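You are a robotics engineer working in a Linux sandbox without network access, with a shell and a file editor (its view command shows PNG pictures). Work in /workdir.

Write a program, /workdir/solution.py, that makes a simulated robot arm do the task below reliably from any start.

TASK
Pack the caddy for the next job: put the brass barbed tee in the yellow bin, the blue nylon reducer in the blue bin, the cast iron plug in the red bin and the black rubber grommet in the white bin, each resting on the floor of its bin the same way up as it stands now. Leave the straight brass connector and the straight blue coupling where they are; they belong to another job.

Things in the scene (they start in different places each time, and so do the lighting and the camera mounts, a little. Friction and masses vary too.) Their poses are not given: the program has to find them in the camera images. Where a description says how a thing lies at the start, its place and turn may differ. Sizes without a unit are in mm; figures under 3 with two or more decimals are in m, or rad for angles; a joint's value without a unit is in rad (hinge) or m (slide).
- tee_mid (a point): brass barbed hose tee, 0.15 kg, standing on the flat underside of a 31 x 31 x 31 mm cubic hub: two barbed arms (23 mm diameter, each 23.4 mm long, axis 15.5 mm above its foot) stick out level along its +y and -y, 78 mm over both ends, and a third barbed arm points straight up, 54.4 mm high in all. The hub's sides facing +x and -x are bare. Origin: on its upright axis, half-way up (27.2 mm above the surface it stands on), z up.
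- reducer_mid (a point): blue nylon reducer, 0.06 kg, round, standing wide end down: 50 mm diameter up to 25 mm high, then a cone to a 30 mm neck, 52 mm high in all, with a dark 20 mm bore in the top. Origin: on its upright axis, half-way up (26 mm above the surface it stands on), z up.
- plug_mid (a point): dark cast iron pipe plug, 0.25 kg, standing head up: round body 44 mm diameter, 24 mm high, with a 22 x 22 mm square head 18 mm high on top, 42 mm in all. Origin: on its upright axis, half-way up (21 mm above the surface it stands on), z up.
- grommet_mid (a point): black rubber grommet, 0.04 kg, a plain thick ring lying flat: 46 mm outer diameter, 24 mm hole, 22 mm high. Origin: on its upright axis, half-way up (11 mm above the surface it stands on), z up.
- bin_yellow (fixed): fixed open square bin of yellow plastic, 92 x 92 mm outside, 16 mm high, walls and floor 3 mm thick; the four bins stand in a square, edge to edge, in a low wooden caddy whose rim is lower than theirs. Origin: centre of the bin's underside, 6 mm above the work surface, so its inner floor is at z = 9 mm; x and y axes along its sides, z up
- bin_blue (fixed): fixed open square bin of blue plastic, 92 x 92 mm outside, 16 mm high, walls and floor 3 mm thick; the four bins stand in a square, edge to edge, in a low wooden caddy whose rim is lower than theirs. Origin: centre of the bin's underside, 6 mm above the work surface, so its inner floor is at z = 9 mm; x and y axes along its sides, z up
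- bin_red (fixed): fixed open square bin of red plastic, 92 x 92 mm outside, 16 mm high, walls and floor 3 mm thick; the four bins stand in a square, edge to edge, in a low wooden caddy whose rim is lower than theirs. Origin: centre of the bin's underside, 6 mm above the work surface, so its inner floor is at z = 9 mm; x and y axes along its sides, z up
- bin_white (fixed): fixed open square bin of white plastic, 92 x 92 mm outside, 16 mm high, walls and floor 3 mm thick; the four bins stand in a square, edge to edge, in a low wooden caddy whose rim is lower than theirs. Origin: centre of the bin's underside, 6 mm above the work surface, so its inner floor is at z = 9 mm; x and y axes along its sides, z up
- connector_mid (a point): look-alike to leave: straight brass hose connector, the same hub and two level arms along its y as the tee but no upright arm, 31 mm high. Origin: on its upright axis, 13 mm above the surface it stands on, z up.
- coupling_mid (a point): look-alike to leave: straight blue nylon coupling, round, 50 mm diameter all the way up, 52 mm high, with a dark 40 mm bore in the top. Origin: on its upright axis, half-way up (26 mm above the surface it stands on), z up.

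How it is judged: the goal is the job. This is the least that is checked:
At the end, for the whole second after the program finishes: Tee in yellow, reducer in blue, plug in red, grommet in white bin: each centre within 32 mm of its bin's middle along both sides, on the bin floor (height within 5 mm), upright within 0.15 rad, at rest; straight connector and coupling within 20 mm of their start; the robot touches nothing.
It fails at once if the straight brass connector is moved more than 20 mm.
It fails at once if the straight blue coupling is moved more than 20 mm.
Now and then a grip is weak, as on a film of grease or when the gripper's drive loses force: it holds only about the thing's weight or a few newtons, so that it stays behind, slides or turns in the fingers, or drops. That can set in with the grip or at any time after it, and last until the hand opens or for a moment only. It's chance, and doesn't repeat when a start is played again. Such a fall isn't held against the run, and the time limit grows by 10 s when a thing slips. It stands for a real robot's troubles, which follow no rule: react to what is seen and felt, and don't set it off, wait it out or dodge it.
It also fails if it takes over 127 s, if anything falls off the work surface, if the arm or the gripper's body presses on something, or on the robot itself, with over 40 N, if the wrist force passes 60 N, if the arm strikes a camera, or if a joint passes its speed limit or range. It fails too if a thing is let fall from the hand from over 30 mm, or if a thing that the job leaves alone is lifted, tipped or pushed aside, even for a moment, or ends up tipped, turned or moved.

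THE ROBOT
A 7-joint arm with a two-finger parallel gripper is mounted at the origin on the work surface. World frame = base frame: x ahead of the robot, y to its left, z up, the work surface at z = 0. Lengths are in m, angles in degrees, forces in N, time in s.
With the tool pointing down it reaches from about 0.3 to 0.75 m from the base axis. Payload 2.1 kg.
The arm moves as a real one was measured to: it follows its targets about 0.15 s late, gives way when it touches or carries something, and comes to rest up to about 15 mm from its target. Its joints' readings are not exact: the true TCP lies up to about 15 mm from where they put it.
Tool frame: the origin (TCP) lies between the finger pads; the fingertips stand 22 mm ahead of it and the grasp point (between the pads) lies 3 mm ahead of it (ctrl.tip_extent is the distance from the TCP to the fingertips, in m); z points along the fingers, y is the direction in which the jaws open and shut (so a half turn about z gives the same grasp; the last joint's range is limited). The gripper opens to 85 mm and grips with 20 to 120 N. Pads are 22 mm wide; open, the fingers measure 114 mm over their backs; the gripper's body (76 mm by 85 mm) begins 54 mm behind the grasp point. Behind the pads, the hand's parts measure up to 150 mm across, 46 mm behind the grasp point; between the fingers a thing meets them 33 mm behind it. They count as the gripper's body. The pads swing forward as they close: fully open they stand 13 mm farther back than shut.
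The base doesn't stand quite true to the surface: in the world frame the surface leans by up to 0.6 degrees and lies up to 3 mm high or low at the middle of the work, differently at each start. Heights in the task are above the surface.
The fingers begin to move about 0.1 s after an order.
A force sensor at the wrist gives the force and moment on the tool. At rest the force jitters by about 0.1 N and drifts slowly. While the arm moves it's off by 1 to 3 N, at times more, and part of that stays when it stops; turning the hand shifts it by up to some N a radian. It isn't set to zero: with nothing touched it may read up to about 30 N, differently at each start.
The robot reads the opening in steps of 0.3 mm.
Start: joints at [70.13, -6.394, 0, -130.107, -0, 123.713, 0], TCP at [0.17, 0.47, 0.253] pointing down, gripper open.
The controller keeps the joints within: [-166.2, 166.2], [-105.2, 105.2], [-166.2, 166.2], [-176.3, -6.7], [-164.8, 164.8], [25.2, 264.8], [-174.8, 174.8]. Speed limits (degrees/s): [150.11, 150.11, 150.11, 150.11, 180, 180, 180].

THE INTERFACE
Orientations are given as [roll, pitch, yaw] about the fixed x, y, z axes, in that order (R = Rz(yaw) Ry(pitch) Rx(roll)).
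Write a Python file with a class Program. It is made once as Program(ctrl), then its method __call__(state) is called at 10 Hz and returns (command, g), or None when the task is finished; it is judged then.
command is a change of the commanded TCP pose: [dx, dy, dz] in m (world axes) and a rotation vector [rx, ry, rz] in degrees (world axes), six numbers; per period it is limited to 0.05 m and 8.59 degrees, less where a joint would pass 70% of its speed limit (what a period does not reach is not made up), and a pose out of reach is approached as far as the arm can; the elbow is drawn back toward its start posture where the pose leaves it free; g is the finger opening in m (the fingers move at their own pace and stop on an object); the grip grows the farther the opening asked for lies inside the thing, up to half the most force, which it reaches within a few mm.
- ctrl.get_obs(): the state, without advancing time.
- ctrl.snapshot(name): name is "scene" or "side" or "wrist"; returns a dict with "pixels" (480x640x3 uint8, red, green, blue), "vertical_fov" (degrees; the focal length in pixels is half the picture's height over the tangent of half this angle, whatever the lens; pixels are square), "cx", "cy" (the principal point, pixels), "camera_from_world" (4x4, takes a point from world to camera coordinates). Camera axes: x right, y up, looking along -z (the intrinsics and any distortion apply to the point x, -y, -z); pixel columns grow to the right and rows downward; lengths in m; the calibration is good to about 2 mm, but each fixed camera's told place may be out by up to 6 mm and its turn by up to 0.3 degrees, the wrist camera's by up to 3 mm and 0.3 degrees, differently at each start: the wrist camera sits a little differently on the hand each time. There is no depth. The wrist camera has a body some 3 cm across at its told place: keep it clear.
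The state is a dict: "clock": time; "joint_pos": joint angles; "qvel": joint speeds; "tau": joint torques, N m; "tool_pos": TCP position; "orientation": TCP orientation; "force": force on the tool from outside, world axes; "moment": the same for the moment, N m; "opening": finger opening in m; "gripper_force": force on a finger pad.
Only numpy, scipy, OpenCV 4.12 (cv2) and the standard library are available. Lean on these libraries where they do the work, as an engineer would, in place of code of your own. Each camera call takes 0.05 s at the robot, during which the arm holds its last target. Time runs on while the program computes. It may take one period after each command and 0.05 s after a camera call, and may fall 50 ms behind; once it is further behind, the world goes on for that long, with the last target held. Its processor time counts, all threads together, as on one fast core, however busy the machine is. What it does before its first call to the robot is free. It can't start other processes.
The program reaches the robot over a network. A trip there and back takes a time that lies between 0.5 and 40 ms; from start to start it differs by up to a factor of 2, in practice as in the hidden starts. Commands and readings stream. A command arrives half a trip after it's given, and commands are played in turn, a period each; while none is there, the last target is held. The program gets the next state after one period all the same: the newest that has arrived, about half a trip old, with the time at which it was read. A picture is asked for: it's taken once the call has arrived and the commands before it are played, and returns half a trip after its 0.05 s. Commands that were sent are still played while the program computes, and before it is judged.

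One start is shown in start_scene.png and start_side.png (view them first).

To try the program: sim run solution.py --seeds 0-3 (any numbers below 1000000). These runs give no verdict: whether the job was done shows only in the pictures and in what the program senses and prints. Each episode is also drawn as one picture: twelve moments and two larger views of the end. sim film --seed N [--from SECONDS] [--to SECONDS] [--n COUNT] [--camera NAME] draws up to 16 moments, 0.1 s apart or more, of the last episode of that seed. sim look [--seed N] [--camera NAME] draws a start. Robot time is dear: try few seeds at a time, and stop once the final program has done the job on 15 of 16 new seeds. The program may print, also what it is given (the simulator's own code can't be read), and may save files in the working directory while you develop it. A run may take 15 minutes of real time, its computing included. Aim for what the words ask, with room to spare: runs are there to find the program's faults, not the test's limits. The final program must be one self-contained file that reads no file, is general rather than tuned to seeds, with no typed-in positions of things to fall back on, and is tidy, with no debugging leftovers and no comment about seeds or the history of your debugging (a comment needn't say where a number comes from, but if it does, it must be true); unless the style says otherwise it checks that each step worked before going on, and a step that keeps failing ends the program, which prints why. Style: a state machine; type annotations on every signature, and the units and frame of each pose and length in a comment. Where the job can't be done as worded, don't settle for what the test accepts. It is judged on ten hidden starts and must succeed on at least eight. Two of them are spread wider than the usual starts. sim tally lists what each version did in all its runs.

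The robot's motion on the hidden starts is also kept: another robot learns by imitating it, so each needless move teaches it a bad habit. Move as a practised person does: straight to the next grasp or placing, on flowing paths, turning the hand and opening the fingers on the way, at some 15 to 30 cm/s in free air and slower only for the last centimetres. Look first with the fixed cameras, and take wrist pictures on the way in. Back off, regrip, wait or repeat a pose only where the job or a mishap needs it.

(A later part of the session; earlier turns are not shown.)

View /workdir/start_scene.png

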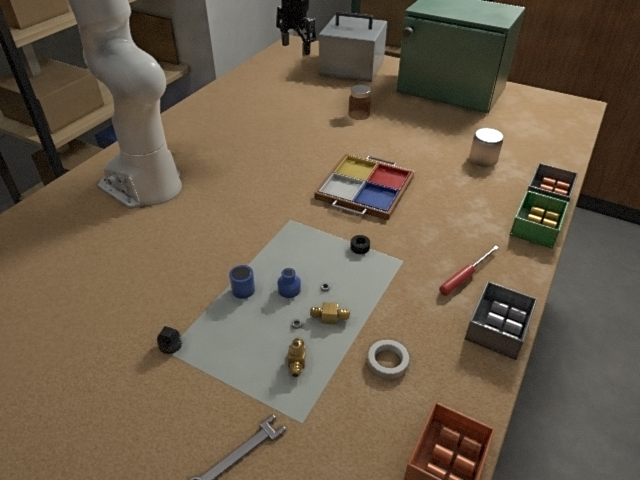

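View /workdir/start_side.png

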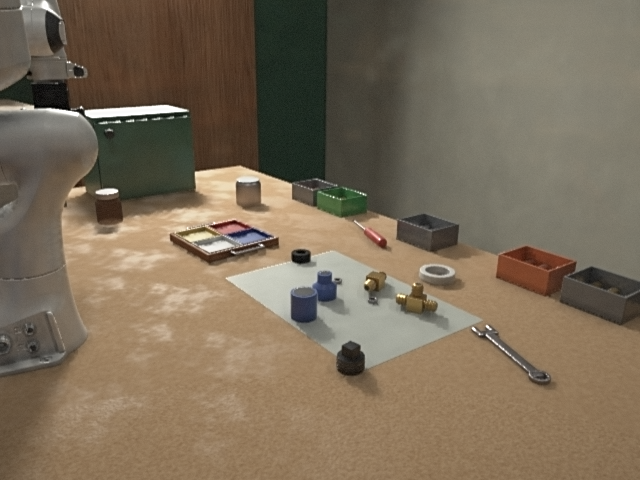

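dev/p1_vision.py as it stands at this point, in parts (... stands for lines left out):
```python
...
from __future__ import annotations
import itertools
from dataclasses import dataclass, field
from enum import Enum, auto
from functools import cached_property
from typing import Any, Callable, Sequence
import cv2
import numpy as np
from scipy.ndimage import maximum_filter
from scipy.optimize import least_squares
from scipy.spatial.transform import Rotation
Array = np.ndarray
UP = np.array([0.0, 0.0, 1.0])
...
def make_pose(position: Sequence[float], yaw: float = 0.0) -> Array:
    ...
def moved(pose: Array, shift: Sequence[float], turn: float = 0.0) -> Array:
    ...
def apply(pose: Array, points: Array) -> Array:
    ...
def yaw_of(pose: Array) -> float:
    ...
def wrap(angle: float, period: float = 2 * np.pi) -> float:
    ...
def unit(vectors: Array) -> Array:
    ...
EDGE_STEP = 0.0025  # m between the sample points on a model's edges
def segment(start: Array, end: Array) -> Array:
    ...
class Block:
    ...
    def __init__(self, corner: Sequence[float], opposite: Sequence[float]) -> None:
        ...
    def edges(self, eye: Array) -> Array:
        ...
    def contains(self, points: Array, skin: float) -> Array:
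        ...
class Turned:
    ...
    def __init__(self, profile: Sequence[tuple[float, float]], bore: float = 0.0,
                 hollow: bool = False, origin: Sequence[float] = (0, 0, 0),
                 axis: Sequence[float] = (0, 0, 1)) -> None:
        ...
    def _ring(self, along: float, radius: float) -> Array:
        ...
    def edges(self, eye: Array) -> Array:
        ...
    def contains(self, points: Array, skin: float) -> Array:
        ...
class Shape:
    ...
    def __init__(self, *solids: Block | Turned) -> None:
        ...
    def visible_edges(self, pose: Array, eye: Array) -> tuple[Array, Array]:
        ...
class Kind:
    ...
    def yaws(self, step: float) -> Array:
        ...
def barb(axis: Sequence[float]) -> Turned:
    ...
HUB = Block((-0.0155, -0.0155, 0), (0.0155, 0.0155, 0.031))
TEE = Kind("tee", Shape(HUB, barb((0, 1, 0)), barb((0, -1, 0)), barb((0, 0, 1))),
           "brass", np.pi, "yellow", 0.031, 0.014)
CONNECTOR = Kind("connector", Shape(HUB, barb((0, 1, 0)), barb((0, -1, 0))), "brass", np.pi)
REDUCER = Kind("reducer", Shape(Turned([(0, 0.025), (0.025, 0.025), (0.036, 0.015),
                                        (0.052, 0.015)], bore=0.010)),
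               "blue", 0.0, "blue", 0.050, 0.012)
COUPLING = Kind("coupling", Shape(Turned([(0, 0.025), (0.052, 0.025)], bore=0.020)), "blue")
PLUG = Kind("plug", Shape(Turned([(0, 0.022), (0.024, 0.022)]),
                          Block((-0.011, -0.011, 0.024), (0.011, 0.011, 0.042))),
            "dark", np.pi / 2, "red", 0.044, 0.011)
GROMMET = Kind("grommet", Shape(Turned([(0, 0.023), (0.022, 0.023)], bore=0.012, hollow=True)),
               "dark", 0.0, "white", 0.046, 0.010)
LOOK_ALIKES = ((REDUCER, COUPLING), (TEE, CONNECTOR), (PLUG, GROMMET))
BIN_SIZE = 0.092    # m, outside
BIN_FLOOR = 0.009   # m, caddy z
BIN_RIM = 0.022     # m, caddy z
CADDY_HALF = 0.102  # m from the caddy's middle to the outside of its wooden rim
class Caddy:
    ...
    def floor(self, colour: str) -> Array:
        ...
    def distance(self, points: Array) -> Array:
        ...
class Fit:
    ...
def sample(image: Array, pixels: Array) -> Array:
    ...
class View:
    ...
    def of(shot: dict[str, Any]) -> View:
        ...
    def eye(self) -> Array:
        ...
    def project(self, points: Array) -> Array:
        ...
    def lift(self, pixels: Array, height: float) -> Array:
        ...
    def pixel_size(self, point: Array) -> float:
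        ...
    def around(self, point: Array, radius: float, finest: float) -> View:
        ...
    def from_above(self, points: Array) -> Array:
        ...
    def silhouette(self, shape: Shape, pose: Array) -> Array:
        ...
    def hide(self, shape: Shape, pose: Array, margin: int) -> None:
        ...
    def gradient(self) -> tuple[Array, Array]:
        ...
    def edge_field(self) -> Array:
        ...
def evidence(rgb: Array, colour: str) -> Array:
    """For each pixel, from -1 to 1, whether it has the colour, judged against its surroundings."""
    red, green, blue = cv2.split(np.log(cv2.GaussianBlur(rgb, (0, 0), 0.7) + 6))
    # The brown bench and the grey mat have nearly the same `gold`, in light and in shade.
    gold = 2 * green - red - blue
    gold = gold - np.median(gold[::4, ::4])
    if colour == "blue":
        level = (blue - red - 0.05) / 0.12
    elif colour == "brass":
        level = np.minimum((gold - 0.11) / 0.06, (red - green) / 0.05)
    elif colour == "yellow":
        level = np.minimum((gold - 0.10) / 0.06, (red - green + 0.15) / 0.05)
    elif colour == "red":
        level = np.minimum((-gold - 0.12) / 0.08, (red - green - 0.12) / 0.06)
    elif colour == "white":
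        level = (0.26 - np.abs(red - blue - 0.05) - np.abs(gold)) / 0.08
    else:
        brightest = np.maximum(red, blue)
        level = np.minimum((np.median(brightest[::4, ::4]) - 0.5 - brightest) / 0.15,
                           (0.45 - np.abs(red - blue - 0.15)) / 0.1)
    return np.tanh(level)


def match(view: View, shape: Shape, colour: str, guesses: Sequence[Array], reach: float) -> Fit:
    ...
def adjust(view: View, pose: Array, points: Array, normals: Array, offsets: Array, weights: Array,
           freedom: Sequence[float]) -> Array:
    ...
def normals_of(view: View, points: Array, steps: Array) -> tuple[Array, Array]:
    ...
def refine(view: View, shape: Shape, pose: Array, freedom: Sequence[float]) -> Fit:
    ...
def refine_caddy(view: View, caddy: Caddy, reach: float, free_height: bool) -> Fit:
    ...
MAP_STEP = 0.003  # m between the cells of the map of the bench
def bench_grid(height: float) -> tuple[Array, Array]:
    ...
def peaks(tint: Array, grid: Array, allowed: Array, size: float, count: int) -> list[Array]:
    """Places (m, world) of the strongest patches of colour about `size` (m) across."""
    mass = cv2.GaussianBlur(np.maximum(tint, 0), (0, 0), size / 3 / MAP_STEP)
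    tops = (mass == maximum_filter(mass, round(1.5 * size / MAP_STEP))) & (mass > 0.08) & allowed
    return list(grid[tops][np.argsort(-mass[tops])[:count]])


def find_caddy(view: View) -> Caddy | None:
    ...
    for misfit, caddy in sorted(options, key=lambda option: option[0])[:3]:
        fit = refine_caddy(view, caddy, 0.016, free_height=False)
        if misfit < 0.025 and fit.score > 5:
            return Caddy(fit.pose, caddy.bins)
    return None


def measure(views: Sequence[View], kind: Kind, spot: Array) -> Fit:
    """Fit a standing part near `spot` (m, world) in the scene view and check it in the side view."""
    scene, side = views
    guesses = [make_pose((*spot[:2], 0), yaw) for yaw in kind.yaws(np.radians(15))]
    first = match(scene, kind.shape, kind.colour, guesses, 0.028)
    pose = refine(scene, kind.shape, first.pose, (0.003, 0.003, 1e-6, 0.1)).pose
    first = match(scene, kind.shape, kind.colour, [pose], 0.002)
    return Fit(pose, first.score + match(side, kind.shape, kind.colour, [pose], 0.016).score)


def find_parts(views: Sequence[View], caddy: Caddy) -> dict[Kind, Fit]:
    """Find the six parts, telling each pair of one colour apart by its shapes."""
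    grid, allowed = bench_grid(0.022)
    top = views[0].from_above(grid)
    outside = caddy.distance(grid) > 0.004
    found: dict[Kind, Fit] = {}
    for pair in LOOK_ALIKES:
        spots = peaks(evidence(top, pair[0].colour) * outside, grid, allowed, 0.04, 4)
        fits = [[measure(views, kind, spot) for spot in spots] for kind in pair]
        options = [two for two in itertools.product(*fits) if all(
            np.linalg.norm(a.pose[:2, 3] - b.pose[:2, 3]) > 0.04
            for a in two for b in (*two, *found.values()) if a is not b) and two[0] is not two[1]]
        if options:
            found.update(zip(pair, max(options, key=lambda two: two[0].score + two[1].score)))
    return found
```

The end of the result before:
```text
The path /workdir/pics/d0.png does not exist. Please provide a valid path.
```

```bash
cd /workdir; cat > dev/t2.py <<'E'
import sys,pickle,glob,time; sys.path.insert(0,'dev')
from p1_vision import *
ims=[]
for i in (1,6,8,10,13,4):
    d=pickle.load(open('data/start%03d.pkl'%i,'rb'));v=View.of(d['scene'])
    g,a=bench_grid(.022);top=v.from_above(g)
    red, green, blue = cv2.split(np.log(cv2.GaussianBlur(top, (0, 0), 0.7) + 6));gold=2*green-red-blue
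    print(np.median(gold),np.median(gold[a]))
    def c(a,lo,hi): return cv2.applyColorMap(np.clip((a-lo)/(hi-lo)*255,0,255).astype(np.uint8),cv2.COLORMAP_TURBO)
    ims.append(np.vstack([c(gold-np.median(gold),-.3,.3),c(evidence(top,'brass'),-1,1),c(evidence(top,'dark'),-1,1)]))
cv2.imwrite('pics/f.png',np.hstack(ims))
E
python3 dev/t2.py
```

View /workdir/pics/f.png

```text
0.05356455 0.05369711
0.07738352 0.07412815
0.09657955 0.094207525
0.09755278 0.09640932
0.0729022 0.072796345
0.048005104 0.048083305
```

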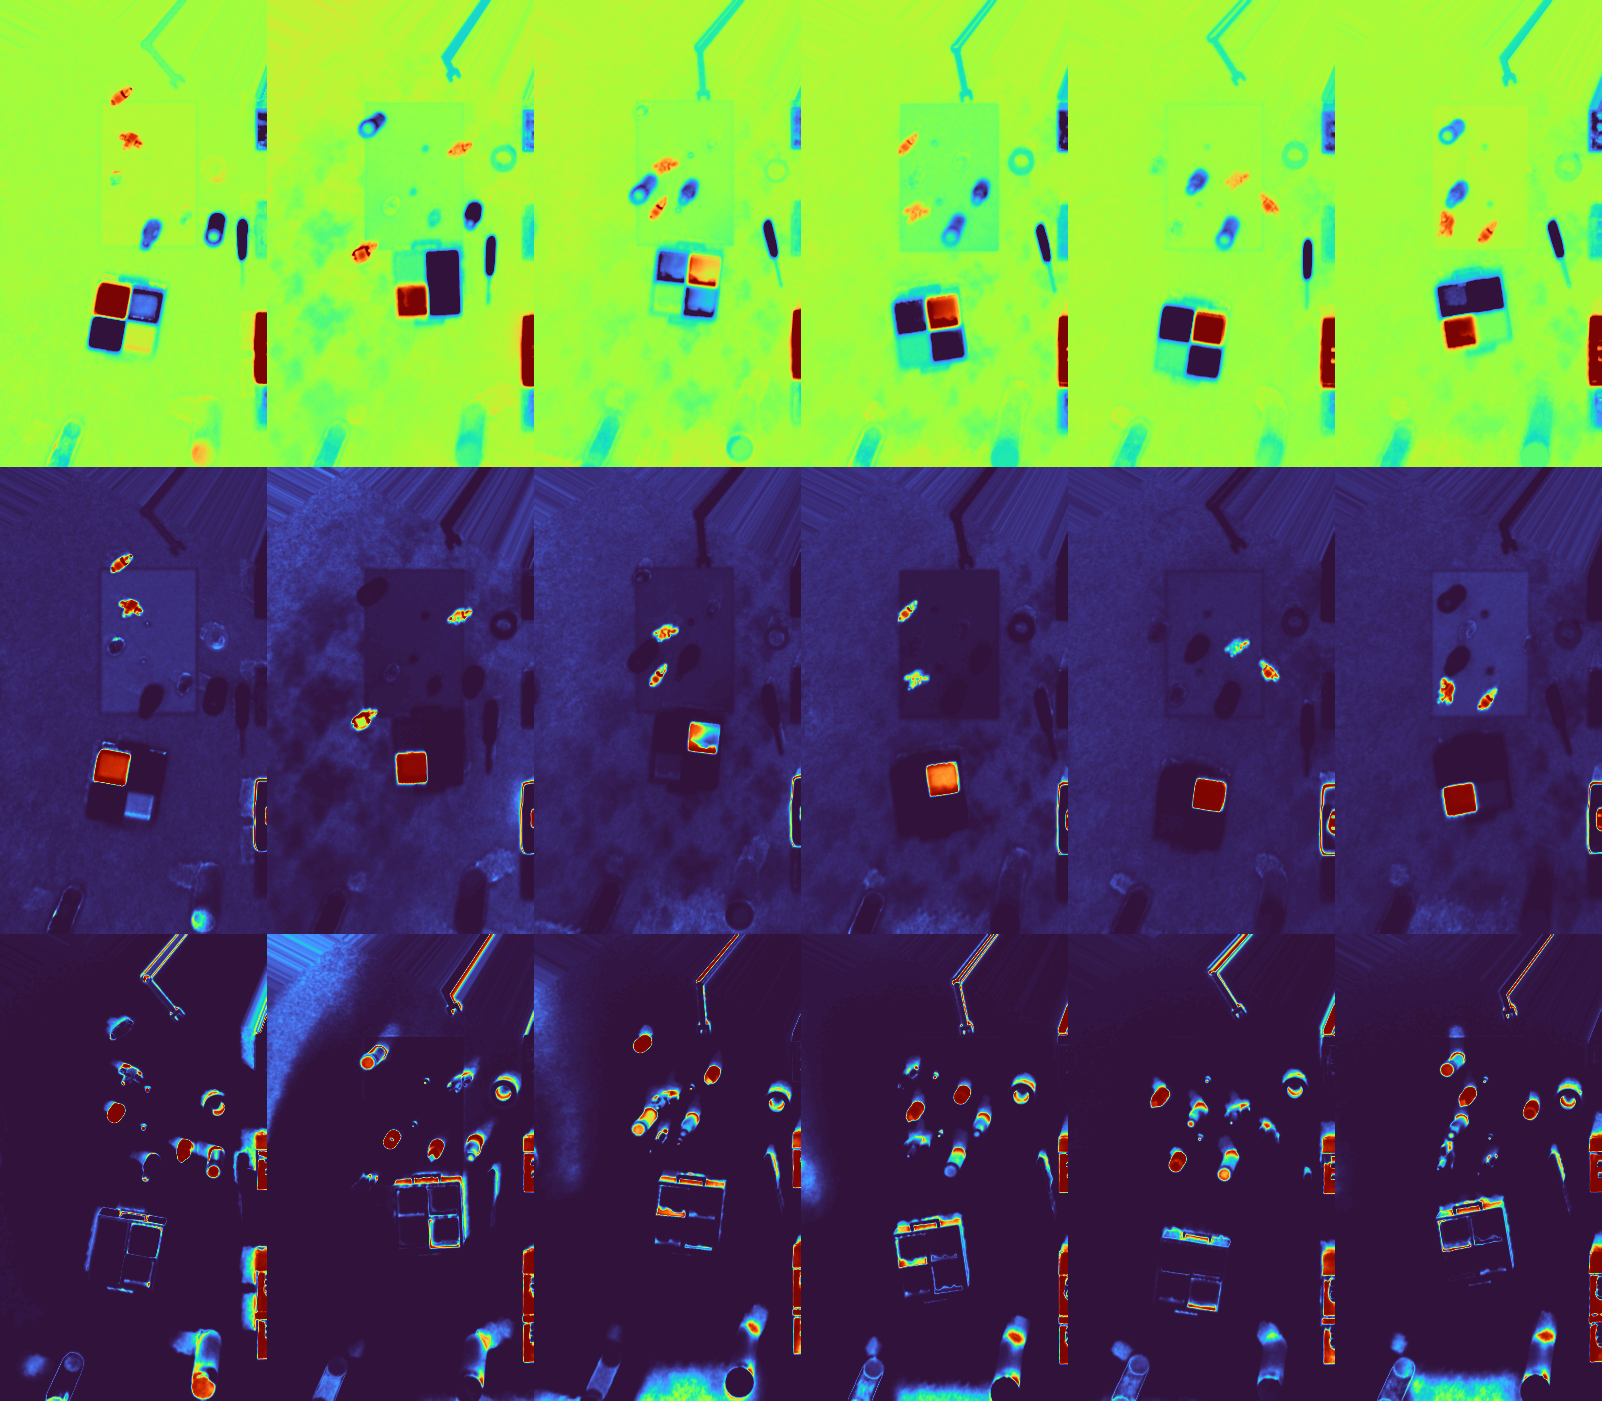

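```bash
cd /workdir; python3 - <<'E'
s=open('dev/p1_vision.py').read()
s=s.replace("np.minimum((gold - 0.11) / 0.06, (red - green) / 0.05)","np.minimum((gold - 0.07) / 0.05, (red - green + 0.02) / 0.05)")
s=s.replace("""    mass = cv2.GaussianBlur(np.maximum(tint, 0), (0, 0), size / 3 / MAP_STEP)
    tops = (mass == maximum_filter(mass, round(1.5 * size / MAP_STEP))) & (mass > 0.08) & allowed
""","""    mass = cv2.GaussianBlur(tint, (0, 0), size / 3 / MAP_STEP)
    tops = (mass == maximum_filter(mass, round(1.5 * size / MAP_STEP))) & (mass > -0.6) & allowed
""")
a=s.index("def measure(");
s=s[:a]+'''def measure(views: Sequence[View], kind: Kind, spot: Array) -> Fit:
    """Fit a standing part near `spot` (m, world) in the scene view and check it in the side view."""
    scene, side = views
    guesses = [make_pose((*spot[:2], 0), yaw) for yaw in kind.yaws(np.radians(18))]
    fit = match(scene, kind.shape, kind.colour, guesses, 0.028)
    if fit.score > 0.3:
        pose = refine(scene, kind.shape, fit.pose, (0.003, 0.003, 1e-6, 0.1)).pose
        fit = match(scene, kind.shape, kind.colour, [pose], 0.002)
        fit = Fit(pose, fit.score + match(side, kind.shape, kind.colour, [pose], 0.016).score)
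    return fit


def find_parts(views: Sequence[View], caddy: Caddy) -> dict[Kind, Fit]:
    """Find the six parts, telling each pair of one colour apart by its shapes."""
    grid, allowed = bench_grid(0.022)
    pixels = views[0].project(grid)
    top = views[0].from_above(grid)
    free = (caddy.distance(grid) > 0.004) & (sample(views[0].usable, pixels) > 0.5)
    found: dict[Kind, Fit] = {}
    for pair in LOOK_ALIKES:
        spots = peaks(np.where(free, evidence(top, pair[0].colour), -1), grid, allowed, 0.04, 4)
        fits = [[measure(views, kind, spot) for spot in spots] for kind in pair]
        options = [(a, b) for a, b in itertools.product(*fits)
                   if np.linalg.norm(a.pose[:2, 3] - b.pose[:2, 3]) > 0.04]
        if options:
            for kind, fit in zip(pair, max(options, key=lambda two: two[0].score + two[1].score)):
                found[kind] = fit
                free &= sample(views[0].silhouette(kind.shape, fit.pose), pixels) == 0
    return found

'''
open('dev/p1_vision.py','w').write(s)
E
export OMP_NUM_THREADS=1 OPENBLAS_NUM_THREADS=1; python3 dev/t1.py; python3 -m cProfile -s tottime dev/t1.py 12 | head -30; python3 dev/t1.py >/dev/null
```

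View /workdir/pics/d0.png

View /workdir/pics/d1.png

```text
000 0.11 1.64 cad 10.0  | 3.23 3.72 swap-margin 2.44 other 0.00 | 2.74 2.30 swap-margin 1.32 other 0.00 | 1.80 1.95 swap-margin 0.83 other 0.13 gap 106
001 0.07 1.99 cad 10.9  | 3.04 3.08 swap-margin 3.99 other 1.42 | 2.51 2.39 swap-margin 0.67 other 0.06 | 2.16 2.66 swap-margin 0.92 other 0.65 gap 98
002 0.11 2.30 cad 13.1  | 2.68 3.44 swap-margin 2.61 other 0.00 | 2.22 1.80 swap-margin 0.05 other 0.22 | 2.48 2.49 swap-margin 1.12 other 0.79 gap 83
003 0.07 1.70 cad 12.4  | 2.76 3.72 swap-margin 3.95 other 1.34 | 2.46 2.18 swap-margin 0.94 other 0.00 | 2.19 2.68 swap-margin 0.85 other 0.66 gap 80
004 0.08 1.23 cad 10.7  | 2.92 3.38 swap-margin 2.34 other 0.00 | 2.20 1.96 swap-margin 0.55 other 0.00 | 2.09 2.43 swap-margin 1.03 other 0.13 gap 91
005 0.06 1.42 cad 11.4  | 3.24 3.40 swap-margin 2.37 other 0.00 | 2.97 2.22 swap-margin 0.73 other 0.00 | 2.12 2.80 swap-margin 0.60 other 0.86 gap 120
006 0.06 1.25 cad 11.9  | 2.55 3.56 swap-margin 2.60 other 0.00 | 2.44 1.96 swap-margin 0.69 other 0.00 | 2.26 2.35 swap-margin 1.03 other 0.01 gap 117
007 0.09 1.39 cad 9.4  | 3.00 2.86 swap-margin 3.81 other 1.42 | 2.25 2.09 swap-margin 1.05 other 0.00 | 2.32 2.51 swap-margin 1.14 other 0.56 gap 77
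008 0.06 1.37 cad 12.4  | 2.37 2.73 swap-margin 3.14 other 0.71 | 1.82 1.21 swap-margin 0.41 other 0.00 | 2.21 2.54 swap-margin 0.79 other 0.16 gap 76
009 0.06 1.65 cad 11.8  | 3.05 3.30 swap-margin 2.35 other 0.06 | 2.64 2.02 swap-margin 0.67 other 0.05 | 2.26 2.61 swap-margin 1.08 other 0.73 gap 123
010 0.09 1.36 cad 11.8  | 2.69 2.28 swap-margin 1.87 other 0.00 | 1.53 1.28 swap-margin 0.34 other 0.00 | 1.18 2.33 swap-margin 0.53 other 0.09 gap 100
011 0.07 1.69 cad 11.9  | 3.02 3.69 swap-margin 2.16 other 0.00 | 2.35 2.00 swap-margin 0.76 other 0.00 | 2.34 2.61 swap-margin 1.10 other 0.74 gap 88
012 0.08 2.25 cad 12.8  | 3.02 2.55 swap-margin 2.37 other 0.00 | 2.35 2.31 swap-margin 0.92 other 0.00 | 2.48 2.72 swap-margin 0.78 other 0.87 gap 99
013 0.08 1.36 cad 10.7  | 3.03 3.04 swap-margin 1.96 other 0.00 | 1.76 1.71 swap-margin 0.41 other 0.00 | 1.99 2.39 swap-margin 0.90 other 0.62 gap 119
014 0.07 1.44 cad 10.8  | 3.35 3.58 swap-margin 2.59 other 0.00 | 2.89 2.57 swap-margin 0.85 other 0.00 | 2.43 2.69 swap-margin 0.75 other 0.00 gap 110
015 0.07 2.94 cad 10.0  | 3.12 3.51 swap-margin 2.32 other 0.00 | 2.83 2.38 swap-margin 0.70 other 1.75 | 2.66 2.45 swap-margin 1.15 other 0.85 gap 120
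012 0.17 2.46 cad 12.8  | 3.02 2.55 swap-margin 2.37 other 0.00 | 2.35 2.31 swap-margin 0.92 other 0.00 | 2.48 2.72 swap-margin 0.78 other 0.87 gap 99
013 0.09 1.86 cad 10.7  | 3.03 3.04 swap-margin 1.96 other 0.00 | 1.76 1.71 swap-margin 0.41 other 0.00 | 1.99 2.39 swap-margin 0.90 other 0.62 gap 119
014 0.16 1.99 cad 10.8  | 3.35 3.58 swap-margin 2.59 other 0.00 | 2.89 2.57 swap-margin 0.85 other 0.00 | 2.43 2.69 swap-margin 0.75 other 0.00 gap 110
015 0.13 3.55 cad 10.0  | 3.12 3.51 swap-margin 2.32 other 0.00 | 2.83 2.38 swap-margin 0.70 other 1.75 | 2.66 2.45 swap-margin 1.15 other 0.85 gap 120
         1566504 function calls (1549435 primitive calls) in 12.031 seconds

   Ordered by: internal time

   ncalls  tottime  percall  cumtime  percall filename:lineno(function)
      486    5.308    0.011    5.308    0.011 {matchTemplate}
    28634    0.384    0.000    0.384    0.000 {method 'reduce' of 'numpy.ufunc' objects}
     1292    0.382    0.000    0.442    0.000 p1_vision.py:140(contains)
     5894    0.369    0.000    0.375    0.000 p1_vision.py:272(project)
      758    0.198    0.000    1.679    0.002 p1_vision.py:159(visible_edges)
     1292    0.194    0.000    0.587    0.000 p1_vision.py:127(edges)
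        1    0.177    0.177    0.177    0.177 {imwrite}
      760    0.144    0.000    0.144    0.000 {GaussianBlur}
    17028    0.130    0.000    0.269    0.000 _linalg.py:2623(norm)
     4678    0.118    0.000    0.365    0.000 p1_vision.py:72(segment)
      206    0.109    0.001    7.473    0.036 p1_vision.py:362(match)
     5244    0.103    0.000    0.103    0.000 p1_vision.py:48(apply)
     1663    0.101    0.000    0.205    0.000 _decomp_svd.py:16(svd)
      692    0.101    0.000    0.101    0.000 {remap}
     2416    0.095    0.000    0.113    0.000 shape_base.py:220(vstack)
      280    0.090    0.000    0.938    0.003 trf.py:415(trf_no_bounds)
      505    0.076    0.000    0.076    0.000 {built-in method marshal.loads}
       62    0.075    0.001    1.990    0.032 p1_vision.py:419(refine)
    91/88    0.072    0.001    0.080    0.001 {built-in method _imp.create_dynamic}
      262    0.070    0.000    0.234    0.001 p1_vision.py:339(evidence)
       48    0.063    0.001    0.063    0.001 {built-in method scipy.ndimage._nd_image.min_or_max_filter1d}
```

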